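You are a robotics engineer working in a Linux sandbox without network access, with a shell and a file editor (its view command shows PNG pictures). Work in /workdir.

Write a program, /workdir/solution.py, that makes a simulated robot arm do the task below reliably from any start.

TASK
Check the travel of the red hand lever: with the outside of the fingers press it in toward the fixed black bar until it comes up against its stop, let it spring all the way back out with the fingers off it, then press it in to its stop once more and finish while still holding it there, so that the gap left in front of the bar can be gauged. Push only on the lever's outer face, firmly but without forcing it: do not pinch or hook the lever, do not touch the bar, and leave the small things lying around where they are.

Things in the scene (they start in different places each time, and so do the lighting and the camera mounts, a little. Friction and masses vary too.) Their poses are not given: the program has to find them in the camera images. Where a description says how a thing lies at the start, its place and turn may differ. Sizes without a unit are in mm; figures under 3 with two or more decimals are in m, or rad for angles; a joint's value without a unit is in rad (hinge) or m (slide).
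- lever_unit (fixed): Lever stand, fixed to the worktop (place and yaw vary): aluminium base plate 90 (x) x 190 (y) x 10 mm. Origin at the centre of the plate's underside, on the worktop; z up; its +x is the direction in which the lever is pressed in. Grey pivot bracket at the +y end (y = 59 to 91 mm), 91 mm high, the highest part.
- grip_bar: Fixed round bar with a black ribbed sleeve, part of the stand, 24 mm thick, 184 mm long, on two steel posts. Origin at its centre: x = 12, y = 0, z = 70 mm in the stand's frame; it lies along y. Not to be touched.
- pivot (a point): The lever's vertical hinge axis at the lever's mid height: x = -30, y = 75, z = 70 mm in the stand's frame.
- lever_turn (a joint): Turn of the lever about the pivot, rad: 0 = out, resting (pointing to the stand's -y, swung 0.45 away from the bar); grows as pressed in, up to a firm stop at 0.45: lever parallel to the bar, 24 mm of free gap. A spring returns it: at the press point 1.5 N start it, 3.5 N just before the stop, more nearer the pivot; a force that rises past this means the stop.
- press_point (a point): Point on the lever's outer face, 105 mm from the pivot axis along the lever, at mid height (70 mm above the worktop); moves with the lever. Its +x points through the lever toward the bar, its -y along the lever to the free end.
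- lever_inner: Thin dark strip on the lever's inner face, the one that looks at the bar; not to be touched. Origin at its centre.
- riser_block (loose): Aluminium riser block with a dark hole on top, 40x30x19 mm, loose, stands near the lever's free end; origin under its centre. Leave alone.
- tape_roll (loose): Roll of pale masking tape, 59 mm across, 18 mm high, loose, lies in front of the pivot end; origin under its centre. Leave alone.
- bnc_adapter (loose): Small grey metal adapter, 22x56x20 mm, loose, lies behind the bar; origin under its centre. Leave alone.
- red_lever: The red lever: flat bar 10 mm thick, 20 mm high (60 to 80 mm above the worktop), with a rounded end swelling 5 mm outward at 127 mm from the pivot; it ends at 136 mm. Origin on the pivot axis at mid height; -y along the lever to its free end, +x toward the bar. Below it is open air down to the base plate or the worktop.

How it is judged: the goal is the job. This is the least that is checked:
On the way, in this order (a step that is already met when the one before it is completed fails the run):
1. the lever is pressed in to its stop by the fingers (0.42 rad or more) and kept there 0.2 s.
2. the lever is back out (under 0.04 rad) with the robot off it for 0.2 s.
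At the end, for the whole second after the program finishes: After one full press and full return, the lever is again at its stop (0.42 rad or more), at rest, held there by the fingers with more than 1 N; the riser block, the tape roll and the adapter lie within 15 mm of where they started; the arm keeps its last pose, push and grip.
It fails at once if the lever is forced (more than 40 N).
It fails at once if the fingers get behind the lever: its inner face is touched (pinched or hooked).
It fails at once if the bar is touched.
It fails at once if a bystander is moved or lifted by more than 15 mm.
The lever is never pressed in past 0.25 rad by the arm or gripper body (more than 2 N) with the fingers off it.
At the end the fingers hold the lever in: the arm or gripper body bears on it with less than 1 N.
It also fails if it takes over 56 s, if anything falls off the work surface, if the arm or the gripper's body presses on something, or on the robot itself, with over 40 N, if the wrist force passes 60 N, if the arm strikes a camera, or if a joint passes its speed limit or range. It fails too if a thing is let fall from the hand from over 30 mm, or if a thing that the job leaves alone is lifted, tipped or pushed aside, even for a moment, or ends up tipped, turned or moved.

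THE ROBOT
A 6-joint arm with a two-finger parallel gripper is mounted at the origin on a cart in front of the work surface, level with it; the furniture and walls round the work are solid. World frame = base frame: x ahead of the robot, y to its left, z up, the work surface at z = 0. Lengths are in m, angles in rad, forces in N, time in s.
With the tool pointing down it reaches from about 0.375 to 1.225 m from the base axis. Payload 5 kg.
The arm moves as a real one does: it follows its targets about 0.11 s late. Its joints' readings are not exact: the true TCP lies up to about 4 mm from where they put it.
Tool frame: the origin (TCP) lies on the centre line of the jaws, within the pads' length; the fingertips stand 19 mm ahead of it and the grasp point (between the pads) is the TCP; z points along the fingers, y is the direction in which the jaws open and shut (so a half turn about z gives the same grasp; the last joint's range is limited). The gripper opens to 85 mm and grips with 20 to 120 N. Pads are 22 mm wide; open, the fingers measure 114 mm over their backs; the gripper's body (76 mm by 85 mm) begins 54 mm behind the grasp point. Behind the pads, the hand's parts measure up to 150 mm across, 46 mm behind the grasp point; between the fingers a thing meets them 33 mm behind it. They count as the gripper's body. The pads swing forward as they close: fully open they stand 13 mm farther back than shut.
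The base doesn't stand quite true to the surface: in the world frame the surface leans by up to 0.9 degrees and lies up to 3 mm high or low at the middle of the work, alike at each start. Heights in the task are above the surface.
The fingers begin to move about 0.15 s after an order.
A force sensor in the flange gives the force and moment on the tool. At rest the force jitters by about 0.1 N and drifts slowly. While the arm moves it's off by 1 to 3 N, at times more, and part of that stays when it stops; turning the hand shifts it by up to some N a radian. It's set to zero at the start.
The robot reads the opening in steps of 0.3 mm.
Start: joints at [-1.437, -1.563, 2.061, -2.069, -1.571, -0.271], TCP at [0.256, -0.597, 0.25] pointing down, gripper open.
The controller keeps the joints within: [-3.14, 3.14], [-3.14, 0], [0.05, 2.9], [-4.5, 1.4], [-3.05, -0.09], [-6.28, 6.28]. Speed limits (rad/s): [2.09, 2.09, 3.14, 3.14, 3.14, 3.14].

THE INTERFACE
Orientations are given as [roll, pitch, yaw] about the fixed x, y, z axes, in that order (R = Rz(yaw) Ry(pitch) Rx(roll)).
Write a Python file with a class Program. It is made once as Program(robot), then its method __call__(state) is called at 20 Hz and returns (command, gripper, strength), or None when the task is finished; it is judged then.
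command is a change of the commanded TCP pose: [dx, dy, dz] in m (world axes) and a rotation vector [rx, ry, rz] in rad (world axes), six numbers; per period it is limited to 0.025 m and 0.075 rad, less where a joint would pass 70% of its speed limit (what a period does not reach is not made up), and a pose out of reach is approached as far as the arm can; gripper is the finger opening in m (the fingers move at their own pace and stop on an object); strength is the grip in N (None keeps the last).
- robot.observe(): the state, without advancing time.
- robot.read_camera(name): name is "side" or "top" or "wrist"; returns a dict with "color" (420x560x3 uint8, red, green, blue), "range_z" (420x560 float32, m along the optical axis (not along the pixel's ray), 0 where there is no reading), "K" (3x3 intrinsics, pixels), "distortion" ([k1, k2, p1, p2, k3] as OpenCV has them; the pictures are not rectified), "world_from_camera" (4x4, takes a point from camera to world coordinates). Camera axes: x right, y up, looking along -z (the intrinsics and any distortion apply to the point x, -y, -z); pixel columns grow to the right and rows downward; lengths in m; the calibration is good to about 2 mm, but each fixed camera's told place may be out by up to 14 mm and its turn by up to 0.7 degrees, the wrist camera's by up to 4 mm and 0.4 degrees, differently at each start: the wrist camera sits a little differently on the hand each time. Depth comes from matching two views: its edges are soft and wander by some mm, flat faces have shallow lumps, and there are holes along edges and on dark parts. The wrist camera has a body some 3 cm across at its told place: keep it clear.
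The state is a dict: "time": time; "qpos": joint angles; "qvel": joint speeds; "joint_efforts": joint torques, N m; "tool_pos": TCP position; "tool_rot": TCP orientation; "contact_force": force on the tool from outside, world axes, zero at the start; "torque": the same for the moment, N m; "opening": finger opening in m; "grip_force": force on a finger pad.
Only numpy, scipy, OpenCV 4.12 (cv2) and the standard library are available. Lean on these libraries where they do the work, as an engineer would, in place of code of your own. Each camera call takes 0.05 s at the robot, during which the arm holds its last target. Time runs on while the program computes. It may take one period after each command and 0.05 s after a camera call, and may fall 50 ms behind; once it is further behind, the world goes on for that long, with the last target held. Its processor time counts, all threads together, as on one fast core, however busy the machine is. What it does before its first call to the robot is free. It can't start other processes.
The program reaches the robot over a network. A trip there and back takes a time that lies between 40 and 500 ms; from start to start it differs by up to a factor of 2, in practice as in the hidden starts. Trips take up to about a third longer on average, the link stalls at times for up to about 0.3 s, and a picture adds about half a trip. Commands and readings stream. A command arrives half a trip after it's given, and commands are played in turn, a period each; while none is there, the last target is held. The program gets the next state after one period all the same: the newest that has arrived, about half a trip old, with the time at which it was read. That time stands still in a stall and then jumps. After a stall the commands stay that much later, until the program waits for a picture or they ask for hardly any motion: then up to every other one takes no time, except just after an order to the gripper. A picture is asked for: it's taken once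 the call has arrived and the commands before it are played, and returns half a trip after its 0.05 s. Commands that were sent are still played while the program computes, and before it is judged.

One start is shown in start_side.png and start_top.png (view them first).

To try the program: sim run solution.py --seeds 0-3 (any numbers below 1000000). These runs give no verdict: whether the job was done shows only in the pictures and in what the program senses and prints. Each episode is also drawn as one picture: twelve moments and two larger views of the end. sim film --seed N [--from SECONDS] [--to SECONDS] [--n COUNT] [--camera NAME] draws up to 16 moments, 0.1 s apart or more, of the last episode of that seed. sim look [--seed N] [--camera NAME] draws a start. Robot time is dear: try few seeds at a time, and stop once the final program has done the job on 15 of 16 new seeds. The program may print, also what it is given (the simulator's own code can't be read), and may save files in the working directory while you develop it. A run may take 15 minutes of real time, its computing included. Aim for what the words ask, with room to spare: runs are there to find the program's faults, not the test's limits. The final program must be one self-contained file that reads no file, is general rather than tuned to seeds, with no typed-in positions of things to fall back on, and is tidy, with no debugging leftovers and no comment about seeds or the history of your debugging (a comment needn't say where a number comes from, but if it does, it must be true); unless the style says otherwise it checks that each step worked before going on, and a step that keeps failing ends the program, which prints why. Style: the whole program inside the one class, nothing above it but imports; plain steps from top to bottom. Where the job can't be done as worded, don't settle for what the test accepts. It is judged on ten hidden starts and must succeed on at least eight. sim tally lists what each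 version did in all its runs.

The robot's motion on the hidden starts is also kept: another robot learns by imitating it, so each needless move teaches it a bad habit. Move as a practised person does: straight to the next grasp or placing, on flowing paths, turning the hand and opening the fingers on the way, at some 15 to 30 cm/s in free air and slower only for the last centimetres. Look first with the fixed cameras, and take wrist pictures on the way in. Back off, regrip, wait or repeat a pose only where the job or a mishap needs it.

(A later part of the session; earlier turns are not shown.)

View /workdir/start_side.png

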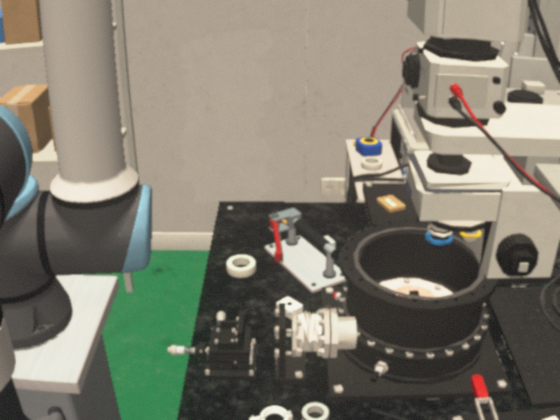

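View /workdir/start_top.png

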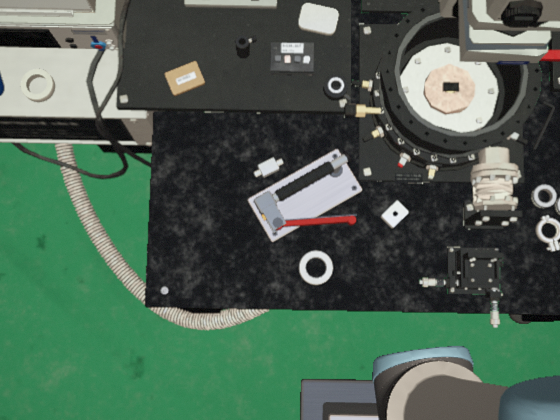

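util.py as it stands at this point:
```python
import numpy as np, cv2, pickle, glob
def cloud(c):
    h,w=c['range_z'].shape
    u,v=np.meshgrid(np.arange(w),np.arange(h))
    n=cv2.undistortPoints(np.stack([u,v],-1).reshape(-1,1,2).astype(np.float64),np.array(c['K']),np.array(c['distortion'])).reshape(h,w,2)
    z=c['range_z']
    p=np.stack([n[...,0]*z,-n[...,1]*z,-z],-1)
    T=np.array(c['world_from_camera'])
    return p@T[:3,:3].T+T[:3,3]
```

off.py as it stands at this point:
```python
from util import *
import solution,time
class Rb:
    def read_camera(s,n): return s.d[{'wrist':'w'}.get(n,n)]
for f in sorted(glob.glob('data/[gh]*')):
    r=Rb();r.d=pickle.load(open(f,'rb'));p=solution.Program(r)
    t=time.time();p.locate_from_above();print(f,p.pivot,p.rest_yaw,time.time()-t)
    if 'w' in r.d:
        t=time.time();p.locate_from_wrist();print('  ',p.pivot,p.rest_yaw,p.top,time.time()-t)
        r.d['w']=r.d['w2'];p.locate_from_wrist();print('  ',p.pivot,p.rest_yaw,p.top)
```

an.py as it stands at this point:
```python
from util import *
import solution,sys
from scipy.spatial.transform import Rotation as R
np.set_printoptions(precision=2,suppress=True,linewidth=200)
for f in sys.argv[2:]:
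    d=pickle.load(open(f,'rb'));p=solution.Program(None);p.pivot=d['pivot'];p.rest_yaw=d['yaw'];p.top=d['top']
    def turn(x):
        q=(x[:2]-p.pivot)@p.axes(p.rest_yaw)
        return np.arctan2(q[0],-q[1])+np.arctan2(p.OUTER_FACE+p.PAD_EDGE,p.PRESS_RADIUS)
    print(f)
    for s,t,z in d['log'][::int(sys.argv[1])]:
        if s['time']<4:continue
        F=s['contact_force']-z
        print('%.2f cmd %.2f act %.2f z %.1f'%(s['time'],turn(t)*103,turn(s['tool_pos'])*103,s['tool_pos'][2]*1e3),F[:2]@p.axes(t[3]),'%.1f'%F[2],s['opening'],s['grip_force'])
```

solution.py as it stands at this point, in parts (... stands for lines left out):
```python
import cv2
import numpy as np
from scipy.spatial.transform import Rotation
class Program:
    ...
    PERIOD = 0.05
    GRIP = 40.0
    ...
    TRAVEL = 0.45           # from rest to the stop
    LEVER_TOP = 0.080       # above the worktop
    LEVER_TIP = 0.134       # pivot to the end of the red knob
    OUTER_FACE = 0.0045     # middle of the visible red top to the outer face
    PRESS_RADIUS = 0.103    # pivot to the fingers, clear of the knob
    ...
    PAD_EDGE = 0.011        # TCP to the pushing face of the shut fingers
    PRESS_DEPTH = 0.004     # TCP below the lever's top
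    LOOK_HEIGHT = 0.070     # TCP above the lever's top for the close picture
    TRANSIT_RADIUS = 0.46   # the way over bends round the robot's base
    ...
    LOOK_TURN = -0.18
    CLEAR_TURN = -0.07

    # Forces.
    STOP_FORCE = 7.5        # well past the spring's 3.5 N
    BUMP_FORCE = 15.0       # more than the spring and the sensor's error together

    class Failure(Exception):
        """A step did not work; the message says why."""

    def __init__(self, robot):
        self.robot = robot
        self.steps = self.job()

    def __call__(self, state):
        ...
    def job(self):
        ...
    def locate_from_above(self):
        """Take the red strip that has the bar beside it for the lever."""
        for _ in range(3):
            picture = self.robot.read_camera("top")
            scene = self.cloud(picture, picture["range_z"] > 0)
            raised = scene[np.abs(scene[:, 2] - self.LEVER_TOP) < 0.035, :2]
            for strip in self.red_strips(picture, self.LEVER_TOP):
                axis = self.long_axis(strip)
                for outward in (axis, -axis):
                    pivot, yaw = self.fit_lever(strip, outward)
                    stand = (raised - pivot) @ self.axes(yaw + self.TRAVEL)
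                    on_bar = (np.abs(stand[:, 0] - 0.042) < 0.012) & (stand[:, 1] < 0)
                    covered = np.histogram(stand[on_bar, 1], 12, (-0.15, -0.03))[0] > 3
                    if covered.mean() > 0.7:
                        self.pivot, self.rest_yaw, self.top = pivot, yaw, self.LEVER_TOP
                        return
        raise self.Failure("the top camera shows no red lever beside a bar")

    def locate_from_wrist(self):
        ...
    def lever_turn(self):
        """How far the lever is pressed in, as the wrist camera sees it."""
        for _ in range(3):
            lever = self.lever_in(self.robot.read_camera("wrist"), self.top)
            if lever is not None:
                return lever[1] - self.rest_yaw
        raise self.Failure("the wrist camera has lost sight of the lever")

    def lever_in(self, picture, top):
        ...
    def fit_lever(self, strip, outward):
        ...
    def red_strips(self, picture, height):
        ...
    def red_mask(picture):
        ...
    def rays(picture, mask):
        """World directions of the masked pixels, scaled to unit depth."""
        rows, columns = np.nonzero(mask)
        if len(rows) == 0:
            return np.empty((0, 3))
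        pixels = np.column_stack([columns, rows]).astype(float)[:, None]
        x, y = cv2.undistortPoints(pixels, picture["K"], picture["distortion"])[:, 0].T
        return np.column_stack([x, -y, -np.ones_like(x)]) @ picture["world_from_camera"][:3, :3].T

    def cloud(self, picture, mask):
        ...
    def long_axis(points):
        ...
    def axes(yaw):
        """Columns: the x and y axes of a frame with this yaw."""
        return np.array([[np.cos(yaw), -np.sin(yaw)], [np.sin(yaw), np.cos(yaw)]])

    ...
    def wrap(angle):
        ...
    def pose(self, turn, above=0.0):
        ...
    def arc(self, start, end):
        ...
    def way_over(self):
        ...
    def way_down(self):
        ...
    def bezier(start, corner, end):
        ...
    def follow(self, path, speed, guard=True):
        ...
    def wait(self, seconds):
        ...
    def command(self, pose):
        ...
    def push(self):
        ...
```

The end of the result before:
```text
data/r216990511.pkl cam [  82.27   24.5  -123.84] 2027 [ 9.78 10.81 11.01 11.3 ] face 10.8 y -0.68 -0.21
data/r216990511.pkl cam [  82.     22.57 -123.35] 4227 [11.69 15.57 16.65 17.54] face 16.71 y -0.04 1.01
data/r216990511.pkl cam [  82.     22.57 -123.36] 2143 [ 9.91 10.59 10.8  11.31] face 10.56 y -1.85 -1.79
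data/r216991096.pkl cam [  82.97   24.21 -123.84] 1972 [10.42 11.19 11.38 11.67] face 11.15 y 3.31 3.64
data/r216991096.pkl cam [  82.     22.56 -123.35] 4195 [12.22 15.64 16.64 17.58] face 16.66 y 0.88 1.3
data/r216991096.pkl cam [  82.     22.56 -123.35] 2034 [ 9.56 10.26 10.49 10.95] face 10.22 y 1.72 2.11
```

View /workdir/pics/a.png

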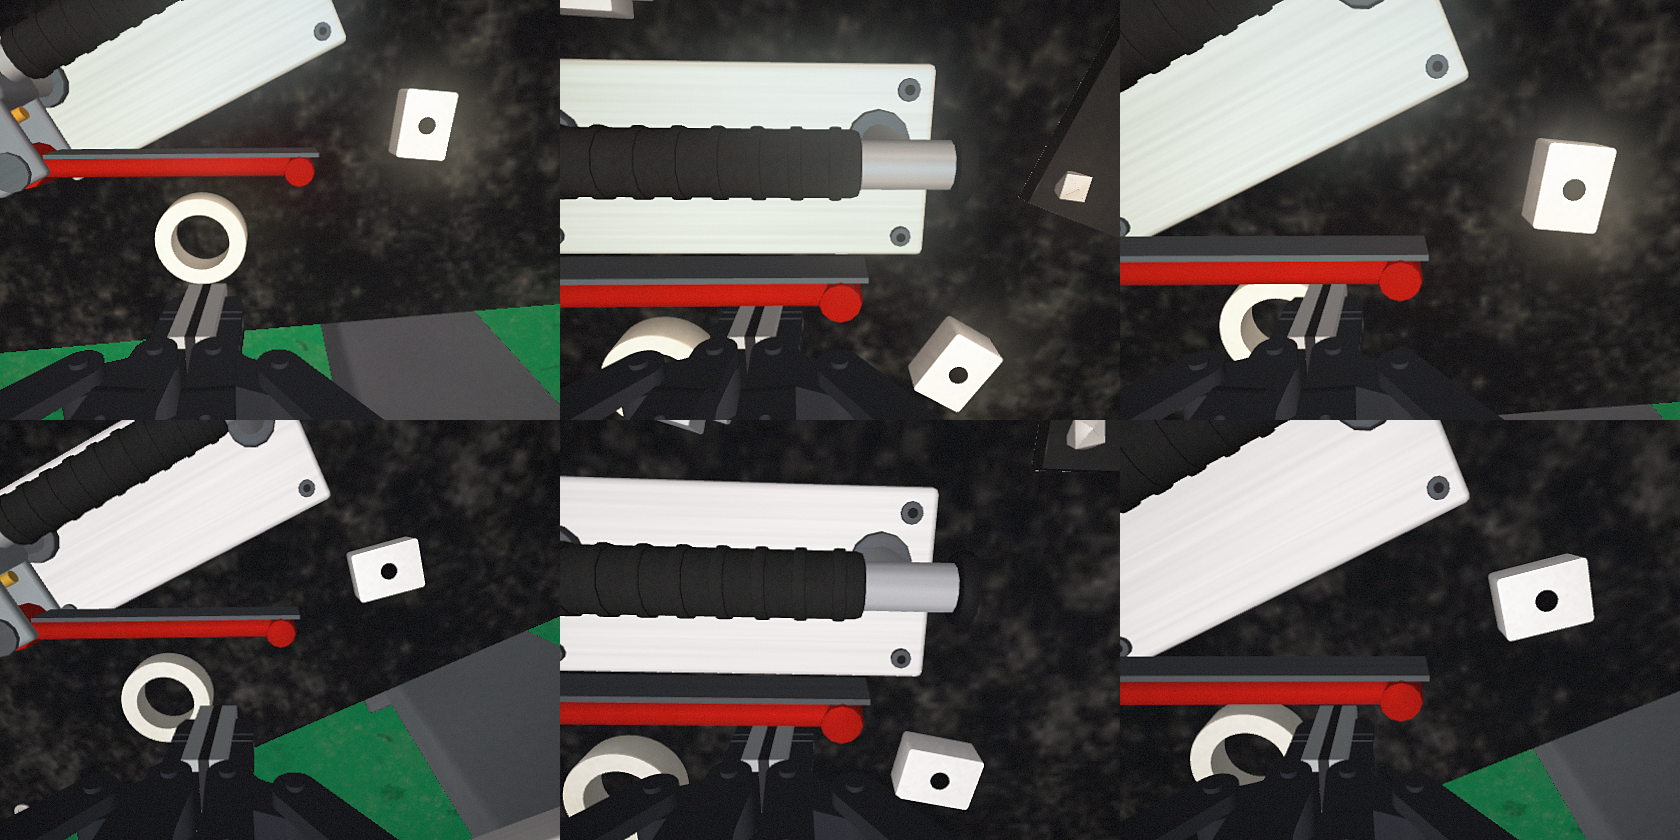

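```bash
cd /workdir; cat > solution.py <<'E'
import cv2
import numpy as np
from scipy.spatial.transform import Rotation


class Program:
    """Presses the red lever to its stop, lets it return, then presses and holds it.

    The hand points down with the fingers shut. It pushes with the outer edges of
    the pads (tool +x) and turns with the lever about its pivot. A hand pose is
    [x, y, z, yaw]; the lever's yaw is that of its +x, the direction of the push.
    """

    PERIOD = 0.05
    TRIES = 3

    # The lever (m, rad).
    TRAVEL = 0.45           # from rest to the stop
    LEVER_TOP = 0.080       # above the worktop
    LEVER_TIP = 0.134       # from the pivot to the end of the red knob
    OUTER_FACE = 0.0045     # from the middle of the visible red top
    BAR_OFFSET = 0.042      # from the pivot to the bar's axis
    PRESS_RADIUS = 0.103    # from the pivot to the fingers, short of the knob

    # The hand (m, N).
    GRIP = 40.0
    PAD_EDGE = 0.011        # from the TCP to the pushing face of the shut fingers
    CAMERA_MOUNT = np.array([0.0820, 0.0226, -0.1234])  # wrist camera in the tool frame
    PRESS_DEPTH = 0.004     # of the TCP below the lever's top
    LOOK_HEIGHT = 0.074     # above the pressing height, for the first wrist picture
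    TRANSIT_RADIUS = 0.46   # the way over keeps this far from the robot's base

    # Places of the fingers along their stroke (rad; 0 just touches the resting lever).
    LOOK_TURN = -0.18
    CLEAR_TURN = -0.07
    TOUCH_TURN = -0.03
    CREEP_TURN = 0.012      # before the expected stop, the fingers creep
    SEARCH_TURN = 0.05      # past the expected stop, they give up

    # Speeds (m/s) and acceleration (m/s^2).
    FREE_SPEED = 0.28
    STROKE_SPEED = 0.08
    CREEP_SPEED = 0.003
    ACCELERATION = 0.6

    # Forces (N).
    STOP_FORCE = 5.5        # on the pads: clearly more than the spring's 3.5 N
    BUMP_FORCE = 25.0       # at the wrist: clearly more than the sensor's drift

    class Failure(Exception):
        """A step did not work; the message says why."""

    def __init__(self, robot):
        self.robot = robot
        self.steps = self.job()

    def __call__(self, state):
        self.state = state
        try:
            return next(self.steps, None)
        except self.Failure as failure:
            print("Stopped:", failure)
            return None

    # ------------------------------------------------------------------ the job

    def job(self):
        self.target = np.append(self.state["tool_pos"], self.state["tool_rot"][2])
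        self.force_zero = self.state["contact_force"]

        # 1. Find the lever with the top camera.
        self.locate_from_above()

        # 2. Go over to it, shutting the fingers and turning the hand on the way.
        yield from self.follow(self.way_over(), self.FREE_SPEED, until=self.bumped)
        if self.bumped():
            raise self.Failure("the hand met something on its way to the lever")
        if self.state["opening"] > 0.003:
            raise self.Failure("the fingers did not shut")

        # 3. Measure the lever against the fingers with the wrist camera.
        self.locate_from_wrist()
        self.force_zero = self.state["contact_force"]

        # 4. Come down in front of the lever and press it to its stop.
        stop = yield from self.press(self.way_down(), self.TRAVEL)

        # 5. Draw back until the lever is out and the fingers are off it.
        yield from self.release()

        # 6. Press it to its stop again and keep it there.
        yield from self.press(self.arc(self.CLEAR_TURN, self.TOUCH_TURN), stop)

    def press(self, way_in, stop):
        """Push until the stop is felt and seen; returns the turn at which it was felt."""
        near = stop - self.CREEP_TURN
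        parts = [way_in, self.arc(self.TOUCH_TURN, near), self.arc(near, stop + self.SEARCH_TURN)]
        path = np.vstack(parts)
        speeds = np.repeat([self.FREE_SPEED, self.STROKE_SPEED, self.CREEP_SPEED],
                           [len(part) for part in parts])
        for _ in range(self.TRIES):
            yield from self.follow(path, speeds, until=self.resisted)
            felt_at = self.wrap(self.state["tool_rot"][2] - self.rest_yaw)
            yield from self.wait(0.2)
            turn, force = self.lever_turn(), self.pad_force()
            if turn > self.TRAVEL - 0.02 and force > self.STOP_FORCE:
                print(f"At the stop: lever seen at {turn:.3f} rad, held with {force:.1f} N")
                return felt_at
            reached = np.argmin(np.linalg.norm(path - self.target, axis=1))
            yield from self.follow(np.vstack([self.target, path[reached::-1]]), self.STROKE_SPEED)
        raise self.Failure(f"the lever did not reach its stop ({turn:.3f} rad, {force:.1f} N)")

    def release(self):
        """Go back along the stroke and see that the lever has returned and is free."""
        pressed = self.target[3] - self.rest_yaw
        yield from self.follow(self.arc(pressed, self.CLEAR_TURN), 1.5 * self.STROKE_SPEED)
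        for _ in range(self.TRIES):
            turn, force = self.lever_turn(), self.pad_force()
            if abs(turn) < 0.025 and force < 0.3:
                print(f"Back out: lever seen at {turn:.3f} rad, fingers off it")
                return
            yield from self.wait(0.5)
        raise self.Failure(f"the lever did not come back out free ({turn:.3f} rad, {force:.1f} N)")

    # ------------------------------------------------------------------ feeling

    def pad_force(self):
        """Load on both pads together; the robot reports it per pad."""
        return 2 * self.state["grip_force"]

    def bumped(self):
        return np.linalg.norm(self.state["contact_force"] - self.force_zero) > self.BUMP_FORCE

    def resisted(self):
        return self.pad_force() > self.STOP_FORCE or self.bumped()

    # ------------------------------------------------------------------- seeing

    def look(self, camera):
        picture = self.robot.read_camera(camera)
        self.state = self.robot.observe()
        return picture

    def locate_from_above(self):
        """The lever is the red strip that has the bar beside it."""
        for _ in range(self.TRIES):
            picture = self.look("top")
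            scene = self.cloud(picture)
            raised = scene[np.abs(scene[:, 2] - self.LEVER_TOP) < 0.035, :2]
            for strip in self.red_strips(picture, self.LEVER_TOP):
                for sign in (1, -1):
                    pivot, yaw = self.fit_lever(strip, sign * self.long_axis(strip))
                    across, along = ((raised - pivot) @ self.axes(yaw + self.TRAVEL)).T
                    on_bar = along[np.abs(across - self.BAR_OFFSET) < 0.012]
                    if np.mean(np.histogram(on_bar, 12, (-0.15, -0.03))[0] > 3) > 0.6:
                        self.pivot, self.rest_yaw, self.top = pivot, yaw, self.LEVER_TOP
                        return
        raise self.Failure("the top camera shows no red lever beside a bar")

    def locate_from_wrist(self):
        """Refine the lever's pose, less the error with which the camera sees the fingers."""
        for _ in range(self.TRIES):
            picture = self.look("wrist")
            solid_red = cv2.erode(self.red_mask(picture), np.ones((5, 5), np.uint8)) > 0
            heights = self.cloud(picture, solid_red)[:, 2]
            heights = heights[np.abs(heights - self.LEVER_TOP) < 0.02]
            if len(heights) < 200:
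                continue
            top = np.median(heights)
            lever, error = self.lever_in(picture, top), self.camera_error(picture)
            if lever is None or error is None:
                continue
            pivot, turn = lever
            if abs(turn) < 0.15:
                self.pivot, self.rest_yaw, self.top = pivot - error, self.rest_yaw + turn, top
                return
        raise self.Failure("the wrist camera does not show the lever and the fingers")

    def camera_error(self, picture):
        """How far in x, y the wrist picture misplaces the pads' pushing face, or None."""
        hand = Rotation.from_euler("xyz", self.state["tool_rot"]).as_matrix()
        points = (self.cloud(picture) - picture["world_from_camera"][:3, 3]) @ hand
        points += self.CAMERA_MOUNT
        pads = points[np.all(np.abs(points - [0.008, 0, -0.004]) < [0.010, 0.022, 0.008], axis=1)]
        if len(pads) < 300:
            return None
        face = pads[pads[:, 0] > np.percentile(pads[:, 0], 85) - 0.0015]
        return hand[:2, :2] @ (np.median(face[:, :2], axis=0) - [self.PAD_EDGE, 0])

    def lever_turn(self):
        """How far the lever is pressed in, as the wrist camera sees it."""
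        for _ in range(self.TRIES):
            lever = self.lever_in(self.look("wrist"), self.top)
            if lever is not None:
                return lever[1]
        raise self.Failure("the wrist camera has lost sight of the lever")

    def lever_in(self, picture, top):
        """Pivot and turn of the red strip that hangs near the known pivot, or None."""
        for strip in self.red_strips(picture, top):
            axis = self.long_axis(strip)
            outward = axis * np.sign(axis @ (strip.mean(axis=0) - self.pivot))
            pivot, yaw = self.fit_lever(strip, outward)
            if np.linalg.norm(pivot - self.pivot) < 0.05:
                return pivot, self.wrap(yaw - self.rest_yaw)
        return None

    def fit_lever(self, strip, outward):
        """Pivot and yaw from the lever's straight part and the tip of its knob."""
        for _ in range(2):
            along = strip @ outward
            from_tip = along.max() - along
            shaft = strip[(from_tip > 0.020) & (from_tip < 0.095)]
            axis = self.long_axis(shaft)
            outward = axis * np.sign(axis @ outward)
        middle = shaft.mean(axis=0)
        tip = np.percentile((strip - middle) @ outward, 99.9)
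        return middle + (tip - self.LEVER_TIP) * outward, np.arctan2(outward[0], -outward[1])

    def red_strips(self, picture, height):
        """Red patches about as long as the lever, as x, y points at the given height."""
        count, labels, stats, _ = cv2.connectedComponentsWithStats(self.red_mask(picture))
        eye = picture["world_from_camera"][:3, 3]
        for label in range(1, count):
            if stats[label, cv2.CC_STAT_AREA] < 100:
                continue
            rays = self.rays(picture, labels == label)
            strip = (eye + rays * (height - eye[2]) / rays[:, 2:])[:, :2]
            if 0.07 < np.ptp(strip @ self.long_axis(strip)) < 0.17:
                yield strip

    @staticmethod
    def red_mask(picture):
        red, green, blue = cv2.split(picture["color"].astype(np.float32))
        return (red > 1.6 * np.maximum(green, blue) + 15).astype(np.uint8)

    def cloud(self, picture, mask=True):
        """World points of the masked pixels that have a depth reading."""
        mask = mask & (picture["range_z"] > 0)
        eye = picture["world_from_camera"][:3, 3]
        return eye + self.rays(picture, mask) * picture["range_z"][mask][:, None]

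    @staticmethod
    def rays(picture, mask):
        """World directions of the masked pixels, scaled to unit depth."""
        rows, columns = np.nonzero(mask)
        if len(rows) == 0:
            return np.empty((0, 3))
        pixels = np.column_stack([columns, rows]).astype(float)[:, None]
        x, y = cv2.undistortPoints(pixels, picture["K"], picture["distortion"])[:, 0].T
        return np.column_stack([x, -y, -np.ones_like(x)]) @ picture["world_from_camera"][:3, :3].T

    # ----------------------------------------------------------------- geometry

    @staticmethod
    def long_axis(points):
        return np.linalg.eigh(np.cov(points.T))[1][:, -1]

    @staticmethod
    def axes(yaw):
        """Columns: the x and y axes of a frame with this yaw."""
        return np.array([[np.cos(yaw), -np.sin(yaw)], [np.sin(yaw), np.cos(yaw)]])

    @staticmethod
    def wrap(angle):
        return (angle + np.pi) % (2 * np.pi) - np.pi

    def pose(self, turn, above=0.0):
        """The hand pose that holds the lever at this turn; a negative turn stands off it."""
        yaw = self.rest_yaw + max(turn, 0.0)
        back = self.OUTER_FACE + self.PAD_EDGE + max(-turn, 0.0) * self.PRESS_RADIUS
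        x, y = self.pivot - self.axes(yaw) @ [back, self.PRESS_RADIUS]
        return np.array([x, y, self.top - self.PRESS_DEPTH + above, yaw])

    def arc(self, start, end):
        return np.array([self.pose(turn) for turn in np.linspace(start, end, 60)])

    def way_over(self):
        """One curve round the robot's base that stays high until it nears the lever."""
        start, end = self.target, self.pose(self.LOOK_TURN, self.LOOK_HEIGHT)
        middle = (start + end) / 2
        middle[:2] *= max(1.0, self.TRANSIT_RADIUS / np.linalg.norm(middle[:2]))
        middle[2] = 0.9 * start[2] + 0.1 * end[2]
        return self.bezier(start, 2 * middle - (start + end) / 2, end)

    def way_down(self):
        """Down well in front of the lever, rounding off into the stroke."""
        return self.bezier(self.target, self.pose(self.LOOK_TURN, self.LOOK_HEIGHT / 2),
                           self.pose(self.LOOK_TURN), self.pose(self.TOUCH_TURN))

    @staticmethod
    def bezier(*controls):
        s = np.linspace(0, 1, 60)[:, None]
        while len(controls) > 1:
            controls = [(1 - s) * a + s * b for a, b in zip(controls, controls[1:])]
        return controls[0]

    # ------------------------------------------------------------------- moving

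    def follow(self, path, speeds, until=None):
        """Move smoothly along the poses within their speed limits, or until told to stop."""
        steps = np.linalg.norm(np.diff(path[:, :3], axis=0), axis=1)
        along = np.append(0, np.cumsum(steps))
        limits = np.full(len(path), speeds, dtype=float)
        limits[[0, -1]] = 0.001
        apart = np.abs(along[:, None] - along)
        speed = np.sqrt(np.min(limits ** 2 + 2 * self.ACCELERATION * apart, axis=1))
        times = np.append(0, np.cumsum(2 * steps / (speed[1:] + speed[:-1])))
        ticks = np.arange(0, times[-1] + self.PERIOD, self.PERIOD)
        advances = np.convolve(np.diff(np.interp(ticks, times, along)), np.ones(4) / 4)
        for distance in np.cumsum(advances):
            if until is not None and until():
                return
            yield self.command(np.array([np.interp(distance, along, part) for part in path.T]))

    def wait(self, seconds):
        end = self.state["time"] + seconds
        while self.state["time"] < end:
            yield self.command(self.target)

    def command(self, pose):
        dx, dy, dz, turn = pose - self.target
        self.target = pose
        return np.array([dx, dy, dz, 0.0, 0.0, turn]), 0.0, self.GRIP
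E
cat > off.py <<'E'
from util import *
import solution,time
class Rb:
    def read_camera(s,n): return s.d[n]
    def observe(s): return s.s
for f in sorted(glob.glob('data/r*')):
    d=pickle.load(open(f,'rb'));r=Rb();r.d={'top':d['pics'][0][1],'wrist':d['pics'][1][1]};r.s=d['pics'][1][2];p=solution.Program(r)
    t=time.time();p.locate_from_above();print(f,p.pivot,p.rest_yaw,time.time()-t)
    t=time.time();p.locate_from_wrist();print('  ',p.pivot,p.rest_yaw,p.top,time.time()-t, (p.pivot-d['pivot'])@p.axes(p.rest_yaw+.45))
E
python3 off.py; cat solution.py wrap.txt > dbg.py; sim run dbg.py --seeds 2-4; python3 an.py 2 $(ls -t data/r*|head -1)
```

```text
data/r216990511.pkl [0.46506281 0.32502537] -0.0922442518930598 0.13408875465393066
   [0.47355341 0.30977563] -0.08679894940480277 0.08105210907863226 0.10164999961853027 [-0.00068892 -0.00248397]
data/r216991096.pkl [0.48727133 0.31974618] -0.45173735434857987 0.07650971412658691
   [0.47844237 0.3226989 ] -0.4393569906473944 0.08265719924608811 0.08680295944213867 [0.00150063 0.00121689]
seed 2: ran (11.97 s)
  peaks (forces smoothed over 0.04 s; joint_speed as a share of its limit): {'wrist_N': 11.95, 'joint_speed': 0.42}
  printed:
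    At the stop: lever seen at 0.459 rad, held with 10.7 N
    Back out: lever seen at 0.000 rad, fingers off it
    At the stop: lever seen at 0.460 rad, held with 10.7 N
    /workdir/data/r217227115.pkl
seed 3: ran (11.2 s)
  peaks (forces smoothed over 0.04 s; joint_speed as a share of its limit): {'wrist_N': 12.16, 'joint_speed': 0.35}
  printed:
    At the stop: lever seen at 0.465 rad, held with 10.2 N
    Back out: lever seen at 0.004 rad, fingers off it
    At the stop: lever seen at 0.464 rad, held with 9.4 N
    /workdir/data/r217226435.pkl
seed 4: ran (11.99 s, 0.06 s of it while the program computed)
  peaks (forces smoothed over 0.04 s; joint_speed as a share of its limit): {'wrist_N': 12.3, 'joint_speed': 0.42}
  printed:
    At the stop: lever seen at 0.461 rad, held with 10.9 N
    Back out: lever seen at -0.003 rad, fingers off it
    At the stop: lever seen at 0.460 rad, held with 10.7 N
    /workdir/data/r217228083.pkl
seed 2 drawn, picture: /workdir/pics/film_11_2.png
seed 3 drawn, picture: /workdir/pics/film_11_3.png
seed 4 drawn, picture: /workdir/pics/film_11_4.png
3 run
data/r217228083.pkl
4.17 cmd -25.50 act -13.00 z 153.3 [ 0.13 -0.77] 0.3 0.0 0.0
4.76 cmd -25.01 act -25.54 z 150.0 [0.66 0.24] 0.6 0.0 0.0
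4.85 cmd -23.67 act -25.55 z 150.0 [ 0.51 -0.11] 0.8 0.0 0.0
4.95 cmd -21.50 act -25.36 z 149.2 [-0.08  0.12] 1.0 0.0 0.0
5.05 cmd -18.67 act -24.70 z 145.8 [-0.14  0.75] 0.8 0.0 0.0
5.16 cmd -14.93 act -23.06 z 136.6 [-0.24  0.61] 1.2 0.0 0.0
5.26 cmd -8.83 act -20.76 z 122.1 [1.42 0.05] 1.5 0.0 0.0
5.36 cmd 0.07 act -17.74 z 103.8 [-1.65  0.19] 0.5 0.0 0.0
5.46 cmd 8.07 act -13.48 z 86.8 [-0.29 -0.72] -0.7 0.0 0.0
5.56 cmd 15.98 act -6.69 z 76.7 [-0.33  0.73] -0.9 0.0 0.0
5.66 cmd 23.89 act 1.52 z 74.1 [-2.5   1.24] 1.6 0.0 0.7839849963784218
5.76 cmd 31.80 act 9.54 z 73.7 [-1.37 -0.36] 3.1 0.0 1.0915967216715217
5.85 cmd 39.26 act 16.78 z 73.6 [-3.21 -1.3 ] 1.8 0.0 1.274095606058836
5.95 cmd 43.95 act 24.47 z 73.6 [-2.41 -1.1 ] 0.6 0.0 1.445481888949871
6.06 cmd 45.30 act 32.50 z 73.5 [-1.25  0.25] 0.1 0.0 1.6333733685314655
6.16 cmd 45.62 act 39.19 z 73.5 [-1.23 -0.46] -1.2 0.0 1.7585673741996288
6.26 cmd 45.91 act 43.24 z 73.5 [-1.31  0.64] 0.0 0.0 1.7964536603540182
6.36 cmd 46.21 act 44.73 z 73.5 [-2.03  0.32] 0.0 0.0 1.8010124657303095
6.46 cmd 46.51 act 45.22 z 73.5 [-2.05  0.37] 0.0 0.0 1.806239727884531
6.56 cmd 46.80 act 45.54 z 73.5 [-1.63  0.81] 0.3 0.0 1.8132489547133446
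6.65 cmd 47.10 act 45.81 z 73.5 [-1.47  0.57] 0.5 0.0 1.8204176612198353
6.76 cmd 47.40 act 46.13 z 73.5 [-1.6   0.89] -0.3 0.0 1.8275991640985012
6.86 cmd 47.69 act 46.42 z 73.5 [-1.53  0.54] 0.1 0.0 1.8352033663541079
6.96 cmd 47.99 act 46.69 z 73.4 [-2.28  0.56] 0.8 0.0 2.32704296708107
7.06 cmd 48.14 act 46.88 z 73.4 [-4.26  0.66] 2.6 0.0 3.2908975146710873
7.16 cmd 48.14 act 47.06 z 73.3 [-6.07  0.59] 4.1 0.0 4.262648541480303
7.25 cmd 48.14 act 47.23 z 73.3 [-7.8   0.59] 5.3 0.0 5.1101225428283215
7.60 cmd 47.16 act 47.31 z 73.3 [-8.18  0.51] 6.1 0.0 5.457590539008379
7.70 cmd 42.43 act 47.30 z 73.3 [-8.32  0.14] 6.1 0.0 5.455888342112303
7.80 cmd 32.94 act 47.07 z 73.3 [-5.97  0.35] 4.5 0.0 4.46881826967001
7.90 cmd 21.25 act 45.41 z 73.5 [0.07 1.96] -0.9 -0.0 1.669915672391653
8.00 cmd 9.48 act 39.54 z 73.5 [-1.13  0.96] -0.1 0.0 1.4962390065193176
8.10 cmd -0.46 act 29.89 z 73.5 [ 0.88 -3.09] 0.3 0.0 1.2608063220977783
8.19 cmd -5.68 act 19.50 z 73.6 [ 1.01 -3.38] 1.6 0.0 1.0037014586851
8.30 cmd -6.92 act 7.40 z 73.6 [-1.08  0.48] 2.6 0.0 0.7149288989603519
8.40 cmd -6.78 act -1.12 z 73.7 [-0.86 -0.25] -0.0 -0.0 0.0
8.73 cmd -4.41 act -6.95 z 73.7 [ 0.91 -0.08] 0.2 0.0 0.0
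8.83 cmd 1.64 act -6.91 z 73.7 [ 0.57 -0.06] 0.4 0.0 0.0
8.93 cmd 9.48 act -6.31 z 73.7 [0.21 0.1 ] 0.5 0.0 0.0
9.03 cmd 17.39 act -3.53 z 73.7 [-0.87  0.43] 0.2 0.0 0.0
9.12 cmd 25.30 act 2.29 z 73.7 [-1.87 -0.85] 2.1 0.0 0.9047120789182372
9.22 cmd 33.21 act 9.69 z 73.6 [-0.68 -1.05] 1.4 0.0 1.103155966848135
9.33 cmd 40.62 act 18.12 z 73.5 [-1.52  0.32] 1.3 0.0 1.3058005599305034
9.43 cmd 45.17 act 25.96 z 73.5 [-2.85  0.69] -0.6 0.0 1.4892289694398642
9.53 cmd 46.43 act 33.72 z 73.5 [-1.7  -0.49] 0.5 0.0 1.6672439686954021
9.62 cmd 46.73 act 39.94 z 73.4 [-0.76  0.01] -0.5 0.0 1.7811880353838205
9.73 cmd 47.03 act 44.37 z 73.4 [-1.42  0.21] -1.2 0.0 1.8243728298693895
9.83 cmd 47.32 act 45.76 z 73.4 [-1.05  0.83] -1.6 0.0 1.8283664993941784
9.93 cmd 47.62 act 46.24 z 73.4 [-1.38  0.81] -1.0 0.0 1.8345017451792955
10.03 cmd 47.92 act 46.55 z 73.4 [-1.78  0.78] -1.6 0.0 1.8414282146841288
10.13 cmd 48.21 act 46.79 z 73.3 [-3.43  0.77] -0.2 0.0 2.699791481718421
10.23 cmd 48.21 act 46.97 z 73.3 [-5.34  1.36] 1.2 0.0 3.6543718725442886
10.32 cmd 48.21 act 47.14 z 73.3 [-6.91  0.56] 2.6 0.0 4.541402254253626
```

```bash
cd /workdir; sim film --seed 4 --from 4.3 --to 11.5 --n 16 --camera wrist
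```

View /workdir/pics/film_11_4.png

```text
picture: /workdir/pics/part_0_4.png
```

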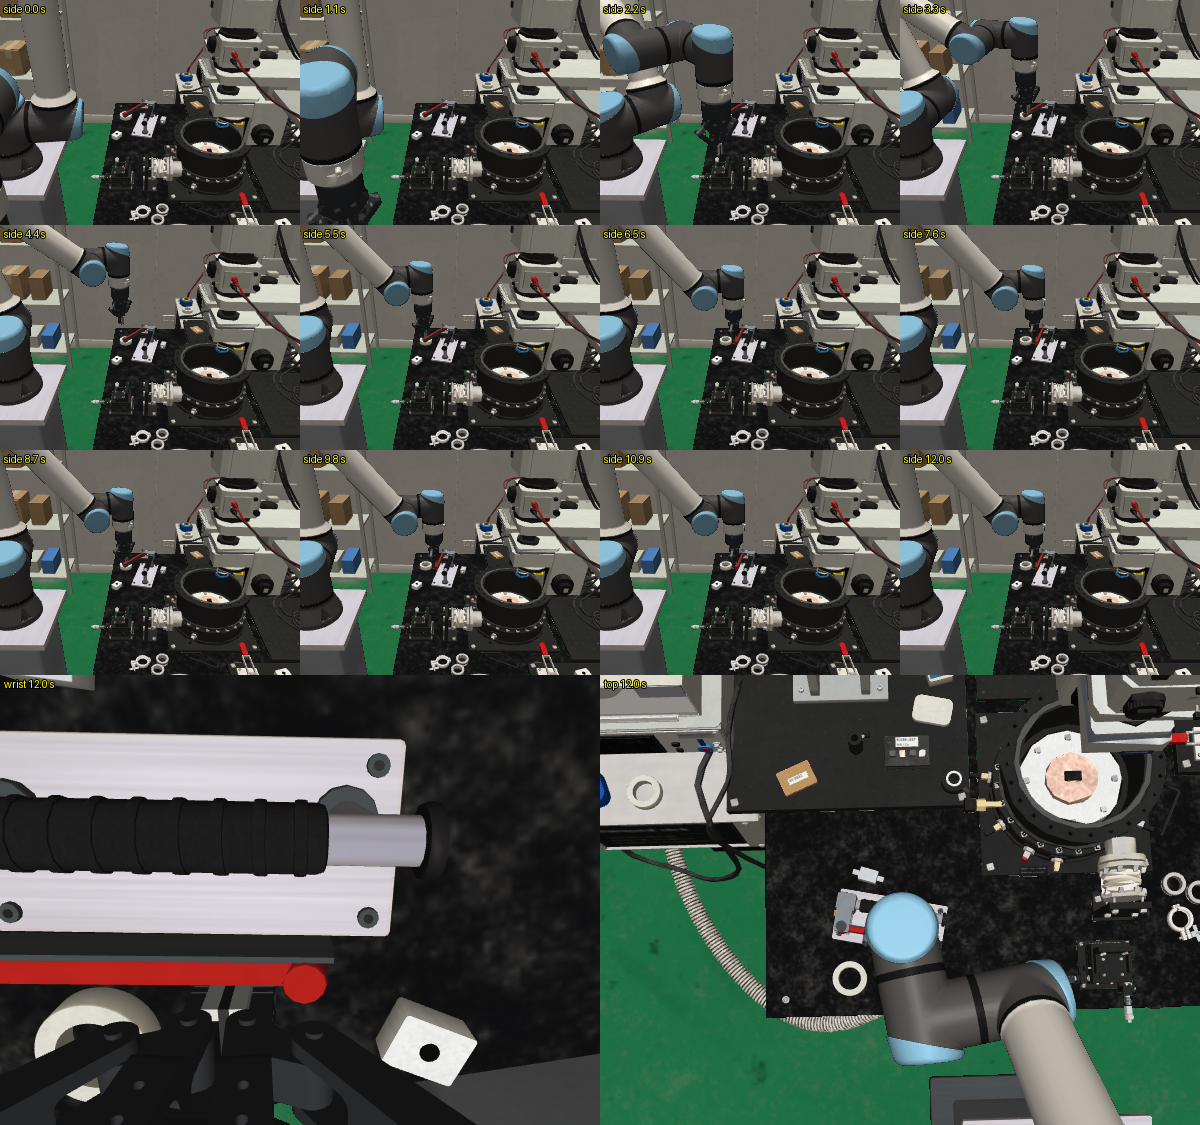

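View /workdir/pics/part_0_4.png

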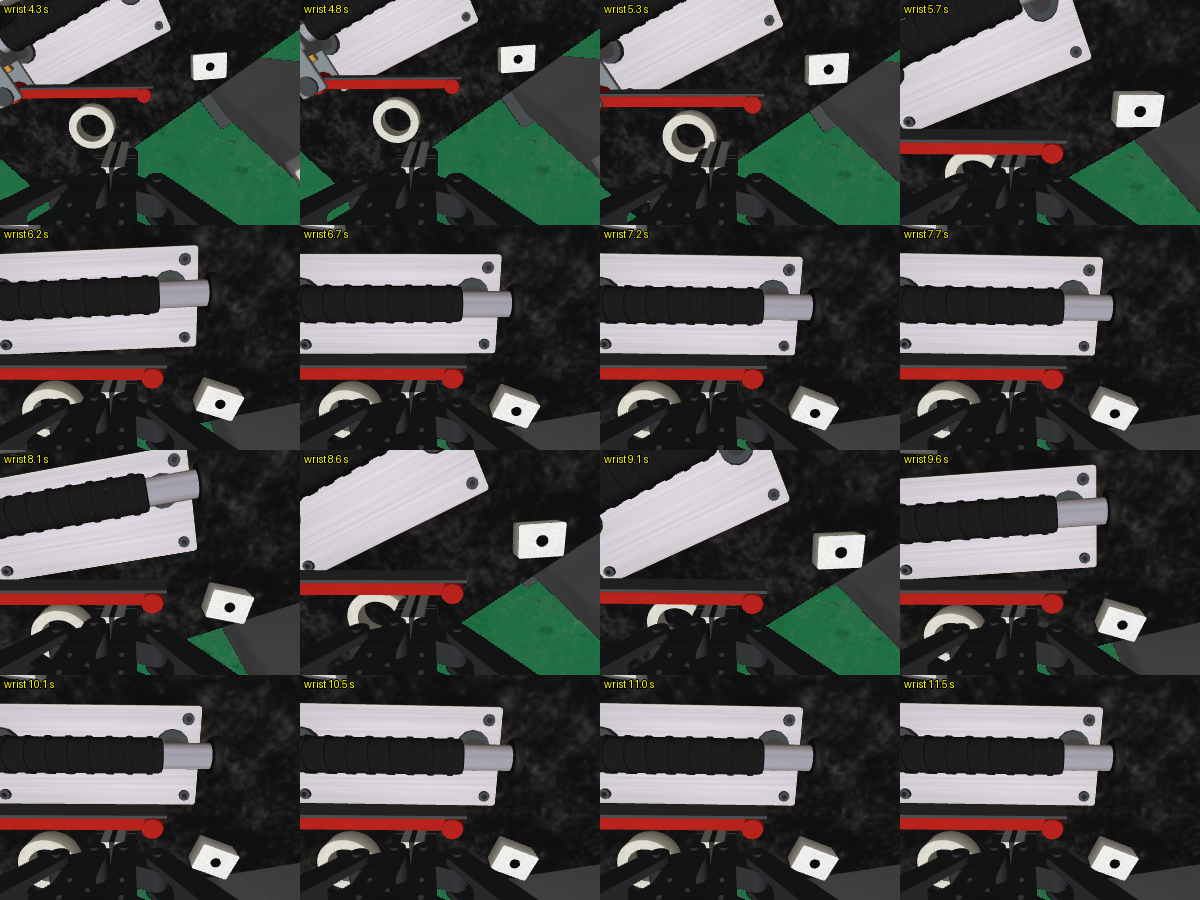

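```bash
cd /workdir; python3 - <<'E'
s=open('solution.py').read()
s=s.replace("PRESS_DEPTH = 0.004 ","PRESS_DEPTH = 0.002 ").replace("LOOK_HEIGHT = 0.074 ","LOOK_HEIGHT = 0.072 ")
s=s.replace('''        points = (self.cloud(picture) - picture["world_from_camera"][:3, 3]) @ hand
        points += self.CAMERA_MOUNT
''','''        nearby = self.cloud(picture, picture["range_z"] < 0.17)
        points = (nearby - picture["world_from_camera"][:3, 3]) @ hand + self.CAMERA_MOUNT
''')
open('solution.py','w').write(s)
E
python3 off.py
cat > mock.py <<'E'
from util import *
import solution
d=pickle.load(open(sorted(glob.glob('data/r*'))[-1],'rb'))
for case in('no force','stuck in','blind'):
    class Rb:
        n=0
        def read_camera(s,n):
            c=dict(d['pics'][min(s.n,2)][1]);s.n+=1
            if case=='blind':c['color']=c['color']*0
            return c
        def observe(s): return st
    st=dict(d['log'][0][0]);p=solution.Program(Rb());big=0
    while True:
        o=p(st)
        if o is None:break
        big=max(big,np.linalg.norm(o[0][:3]));assert np.isfinite(o[0]).all()
        st=dict(st,time=st['time']+.05,tool_pos=p.target[:3],tool_rot=np.array([np.pi,0,p.target[3]]),opening=0.)
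        st['grip_force']=5. if case=='stuck in' and p.robot.n>1 and p.target[3]-p.rest_yaw>.455 else 0.
    print(case,round(st['time'],1),'s, top speed',round(big*20,3))
E
python3 mock.py; sim run solution.py --seeds 100-107
```

```text
data/r216990511.pkl [0.46506281 0.32502537] -0.0922442518930598 0.0694725513458252
   [0.47355341 0.30977563] -0.08679894940480277 0.08105210907863226 0.015307188034057617 [-0.00068892 -0.00248397]
data/r216991096.pkl [0.48727133 0.31974618] -0.45173735434857987 0.042882442474365234
   [0.47844237 0.3226989 ] -0.4393569906473944 0.08265719924608811 0.018924474716186523 [0.00150063 0.00121689]
data/r217226435.pkl [0.51411804 0.33730807] -0.30422701879629344 0.05960226058959961
   [0.51217651 0.35000355] -0.30630420289875016 0.08190717399681269 0.025597333908081055 [0. 0.]
data/r217227115.pkl [0.53822554 0.36774268] -0.934927836425601 0.0666663646697998
   [0.52598273 0.36503415] -0.9500544083330925 0.0796300538306805 0.015459537506103516 [0. 0.]
data/r217228083.pkl [0.46390312 0.35876928] -0.6537640131151774 0.06311464309692383
   [0.47044684 0.35362741] -0.6468092645019123 0.07771070080101718 0.016399860382080078 [0. 0.]
Stopped: the lever did not reach its stop (0.461 rad, 0.0 N)
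no force 21.6 s, top speed 0.28
At the stop: lever seen at 0.461 rad, held with 10.0 N
Stopped: the lever did not come back out free (0.461 rad, 0.0 N)
stuck in 8.6 s, top speed 0.28
Stopped: the top camera shows no red lever beside a bar
blind 0.0 s, top speed 0
seed 100: ran (11.77 s, 0.07 s of it while the program computed)
  peaks (forces smoothed over 0.04 s; joint_speed as a share of its limit): {'wrist_N': 10.76, 'joint_speed': 0.41}
  printed:
    At the stop: lever seen at 0.458 rad, held with 9.7 N
    Back out: lever seen at -0.003 rad, fingers off it
    At the stop: lever seen at 0.457 rad, held with 9.4 N
seed 101: ran (12.19 s)
  peaks (forces smoothed over 0.04 s; joint_speed as a share of its limit): {'wrist_N': 14.37, 'joint_speed': 0.38}
  printed:
    At the stop: lever seen at 0.459 rad, held with 11.5 N
    Back out: lever seen at 0.002 rad, fingers off it
    At the stop: lever seen at 0.459 rad, held with 12.1 N
seed 102: ran (12.12 s, 0.06 s of it while the program computed)
  peaks (forces smoothed over 0.04 s; joint_speed as a share of its limit): {'wrist_N': 16.09, 'joint_speed': 0.37}
  printed:
    At the stop: lever seen at 0.463 rad, held with 12.4 N
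    Back out: lever seen at 0.002 rad, fingers off it
    At the stop: lever seen at 0.463 rad, held with 11.9 N
seed 103: ran (11.24 s)
  peaks (forces smoothed over 0.04 s; joint_speed as a share of its limit): {'wrist_N': 15.11, 'joint_speed': 0.33}
  printed:
    At the stop: lever seen at 0.461 rad, held with 11.9 N
    Back out: lever seen at 0.001 rad, fingers off it
    At the stop: lever seen at 0.461 rad, held with 11.8 N
seed 104: ran (11.97 s, 0.06 s of it while the program computed)
  peaks (forces smoothed over 0.04 s; joint_speed as a share of its limit): {'wrist_N': 11.33, 'joint_speed': 0.41}
  printed:
    At the stop: lever seen at 0.459 rad, held with 10.2 N
    Back out: lever seen at 0.003 rad, fingers off it
    At the stop: lever seen at 0.460 rad, held with 10.3 N
seed 105: ran (11.33 s, 0.06 s of it while the program computed)
  peaks (forces smoothed over 0.04 s; joint_speed as a share of its limit): {'wrist_N': 13.14, 'joint_speed': 0.37}
  printed:
    At the stop: lever seen at 0.462 rad, held with 10.7 N
    Back out: lever seen at 0.003 rad, fingers off it
    At the stop: lever seen at 0.461 rad, held with 10.2 N
seed 106: ran (11.23 s)
  peaks (forces smoothed over 0.04 s; joint_speed as a share of its limit): {'wrist_N': 13.11, 'joint_speed': 0.38}
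  printed:
    At the stop: lever seen at 0.460 rad, held with 10.4 N
    Back out: lever seen at 0.004 rad, fingers off it
    At the stop: lever seen at 0.462 rad, held with 10.0 N
seed 107: ran (11.8 s, 0.05 s of it while the program computed)
  peaks (forces smoothed over 0.04 s; joint_speed as a share of its limit): {'wrist_N': 13.47, 'joint_speed': 0.37}
  printed:
    At the stop: lever seen at 0.461 rad, held with 11.1 N
    Back out: lever seen at 0.001 rad, fingers off it
    At the stop: lever seen at 0.460 rad, held with 11.0 N
seed 100 drawn, picture: /workdir/pics/film_19_100.png
seed 101 drawn, picture: /workdir/pics/film_19_101.png
seed 102 drawn, picture: /workdir/pics/film_19_102.png
seed 103 drawn, picture: /workdir/pics/film_19_103.png
seed 104 drawn, picture: /workdir/pics/film_19_104.png
seed 105 drawn, picture: /workdir/pics/film_19_105.png
seed 106 drawn, picture: /workdir/pics/film_19_106.png
seed 107 drawn, picture: /workdir/pics/film_19_107.png
8 run
```

```bash
cd /workdir; sim run solution.py --seeds 108-115; sim tally; python3 - <<'E'
import cv2,glob,numpy as np
t=[]
for s in range(100,116):
    im=cv2.imread(glob.glob('/workdir/pics/film_*_%d.png'%s)[0])[675:]
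    t.append(cv2.resize(np.hstack([im[:,:600],cv2.resize(im[130:370,740:1060],(600,450))]),(600,225),interpolation=cv2.INTER_AREA))
t+= [t[0]*0]*2
cv2.imwrite('/workdir/pics/a.png',np.vstack([np.hstack(t[i:i+3]) for i in range(0,18,3)]))
E
```

View /workdir/pics/a.png

```text
seed 108: ran (11.52 s)
  peaks (forces smoothed over 0.04 s; joint_speed as a share of its limit): {'wrist_N': 13.78, 'joint_speed': 0.37}
  printed:
    At the stop: lever seen at 0.459 rad, held with 10.5 N
    Back out: lever seen at 0.000 rad, fingers off it
    At the stop: lever seen at 0.459 rad, held with 10.2 N
seed 109: ran (11.64 s, 0.05 s of it while the program computed)
  peaks (forces smoothed over 0.04 s; joint_speed as a share of its limit): {'wrist_N': 12.0, 'joint_speed': 0.41}
  printed:
    At the stop: lever seen at 0.460 rad, held with 10.3 N
    Back out: lever seen at -0.003 rad, fingers off it
    At the stop: lever seen at 0.459 rad, held with 9.7 N
seed 110: ran (11.21 s, 0.05 s of it while the program computed)
  peaks (forces smoothed over 0.04 s; joint_speed as a share of its limit): {'wrist_N': 11.77, 'joint_speed': 0.38}
  printed:
    At the stop: lever seen at 0.462 rad, held with 9.8 N
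    Back out: lever seen at 0.001 rad, fingers off it
    At the stop: lever seen at 0.462 rad, held with 9.7 N
seed 111: ran (12.01 s)
  peaks (forces smoothed over 0.04 s; joint_speed as a share of its limit): {'wrist_N': 14.3, 'joint_speed': 0.39}
  printed:
    At the stop: lever seen at 0.464 rad, held with 12.0 N
    Back out: lever seen at 0.002 rad, fingers off it
    At the stop: lever seen at 0.464 rad, held with 12.5 N
seed 112: ran (11.82 s, 0.06 s of it while the program computed)
  peaks (forces smoothed over 0.04 s; joint_speed as a share of its limit): {'wrist_N': 10.43, 'joint_speed': 0.42}
  printed:
    At the stop: lever seen at 0.458 rad, held with 9.7 N
    Back out: lever seen at -0.001 rad, fingers off it
    At the stop: lever seen at 0.457 rad, held with 10.1 N
seed 113: ran (11.46 s, 0.06 s of it while the program computed)
  peaks (forces smoothed over 0.04 s; joint_speed as a share of its limit): {'wrist_N': 14.46, 'joint_speed': 0.37}
  printed:
    At the stop: lever seen at 0.457 rad, held with 11.3 N
    Back out: lever seen at -0.003 rad, fingers off it
    At the stop: lever seen at 0.458 rad, held with 10.7 N
seed 114: ran (11.79 s)
  peaks (forces smoothed over 0.04 s; joint_speed as a share of its limit): {'wrist_N': 15.04, 'joint_speed': 0.36}
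  printed:
    At the stop: lever seen at 0.466 rad, held with 11.7 N
    Back out: lever seen at 0.007 rad, fingers off it
    At the stop: lever seen at 0.467 rad, held with 11.1 N
seed 115: ran (11.67 s)
  peaks (forces smoothed over 0.04 s; joint_speed as a share of its limit): {'wrist_N': 13.02, 'joint_speed': 0.38}
  printed:
    At the stop: lever seen at 0.464 rad, held with 10.3 N
    Back out: lever seen at 0.004 rad, fingers off it
    At the stop: lever seen at 0.465 rad, held with 10.4 N
seed 108 drawn, picture: /workdir/pics/film_27_108.png
seed 109 drawn, picture: /workdir/pics/film_27_109.png
seed 110 drawn, picture: /workdir/pics/film_27_110.png
seed 111 drawn, picture: /workdir/pics/film_27_111.png
seed 112 drawn, picture: /workdir/pics/film_27_112.png
seed 113 drawn, picture: /workdir/pics/film_27_113.png
seed 114 drawn, picture: /workdir/pics/film_27_114.png
seed 115 drawn, picture: /workdir/pics/film_27_115.png
8 run
version 1, grab.py: 4 runs, on seeds 0-3; peak wrist force 0 N, highest fall 0 mm, largest shift of a thing to be left alone 0 mm
version 2, hover.py: 2 runs, on seeds 1-2; peak wrist force 1 N, highest fall 0 mm, largest shift of a thing to be left alone 0 mm
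version 3, dbg.py: 2 runs, on seeds 0-1; peak wrist force 14 N, highest fall 0 mm, largest shift of a thing to be left alone 0 mm
version 4, dbg.py: 3 runs, on seeds 2-4; peak wrist force 12 N, highest fall 0 mm, largest shift of a thing to be left alone 0 mm
version 5, solution.py as it stands: 16 runs, on seeds 100-115; peak wrist force 16 N, highest fall 0 mm, largest shift of a thing to be left alone 0 mm
```

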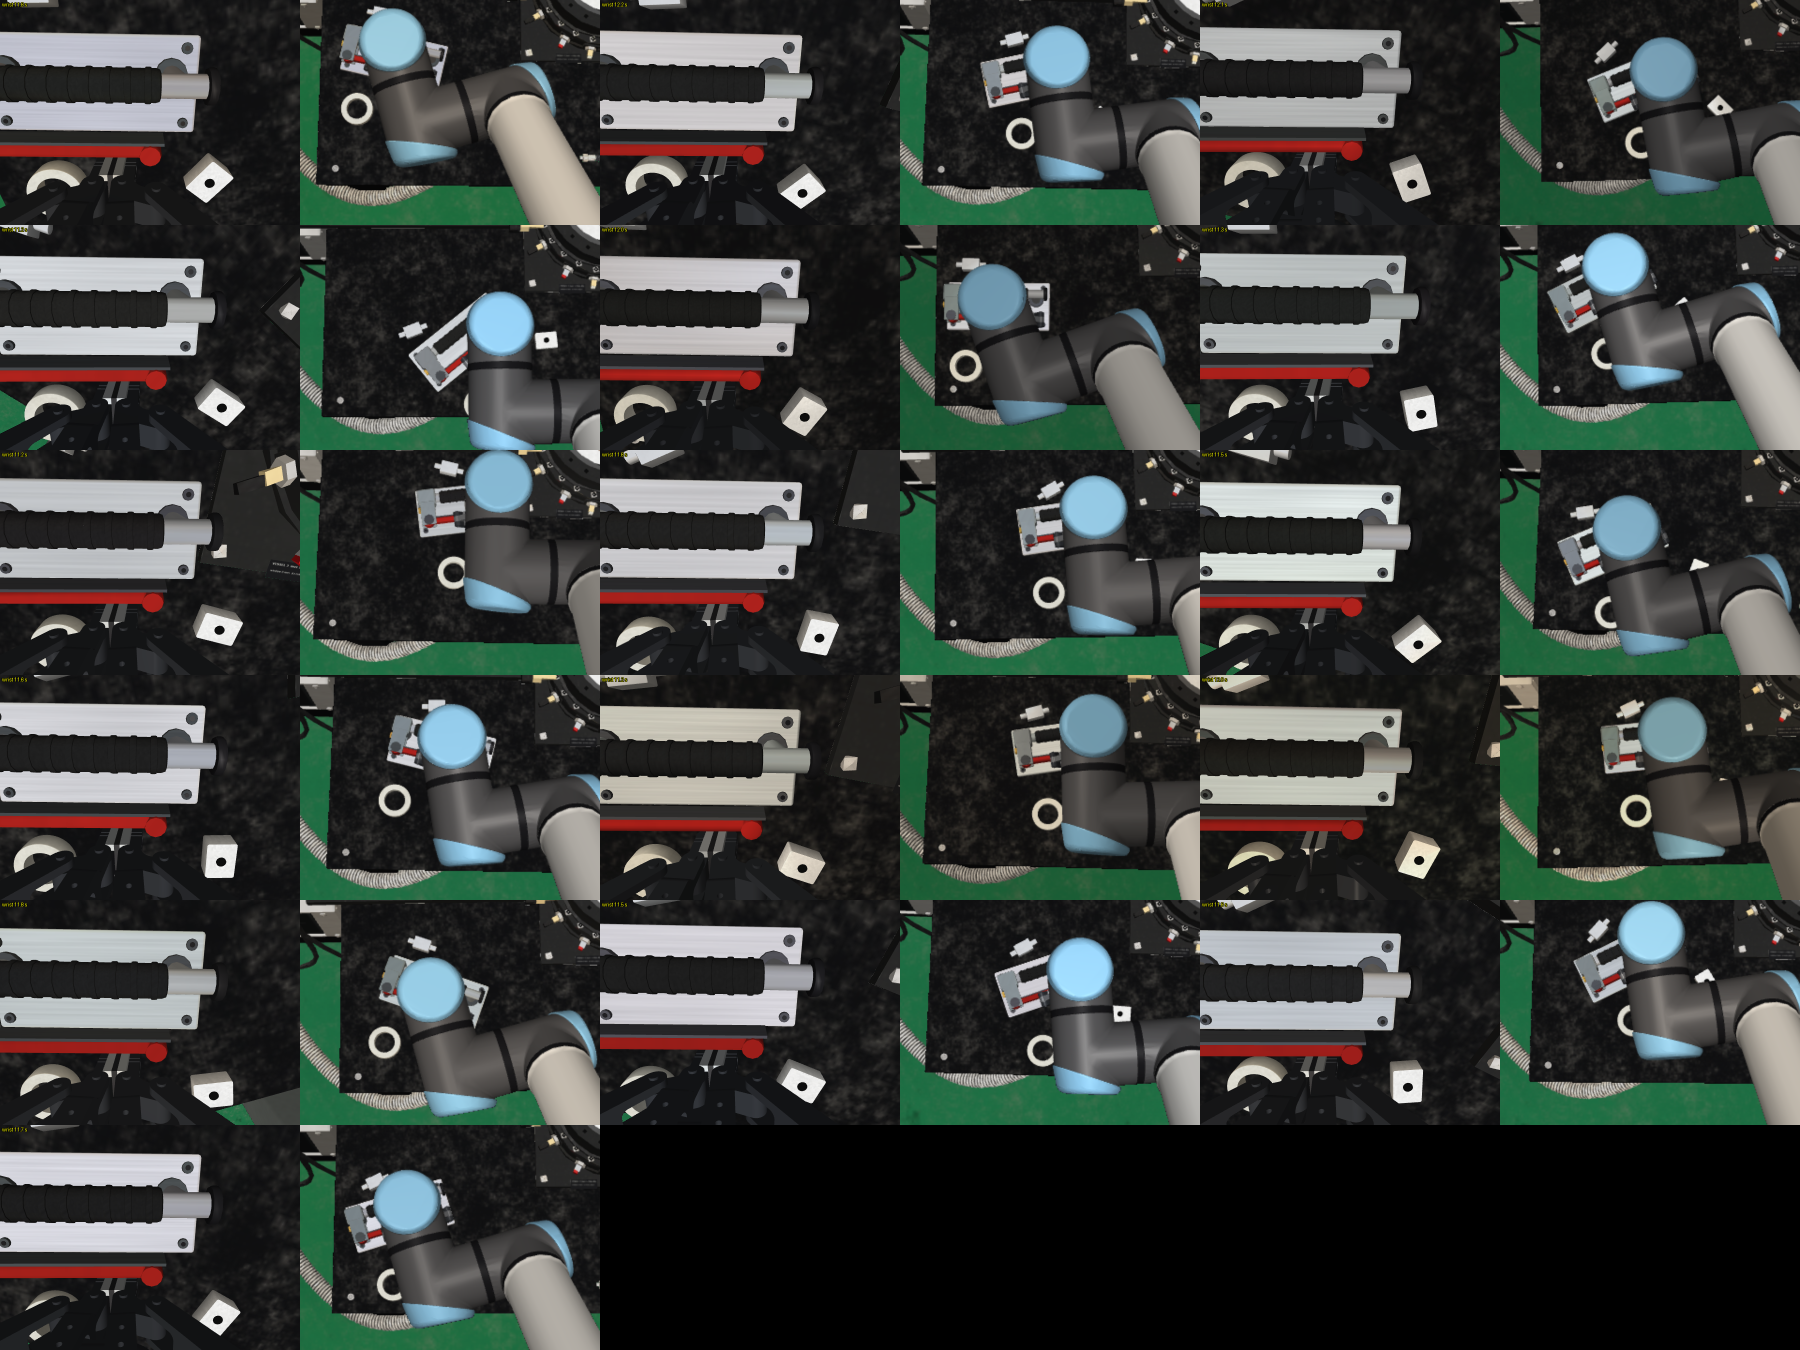

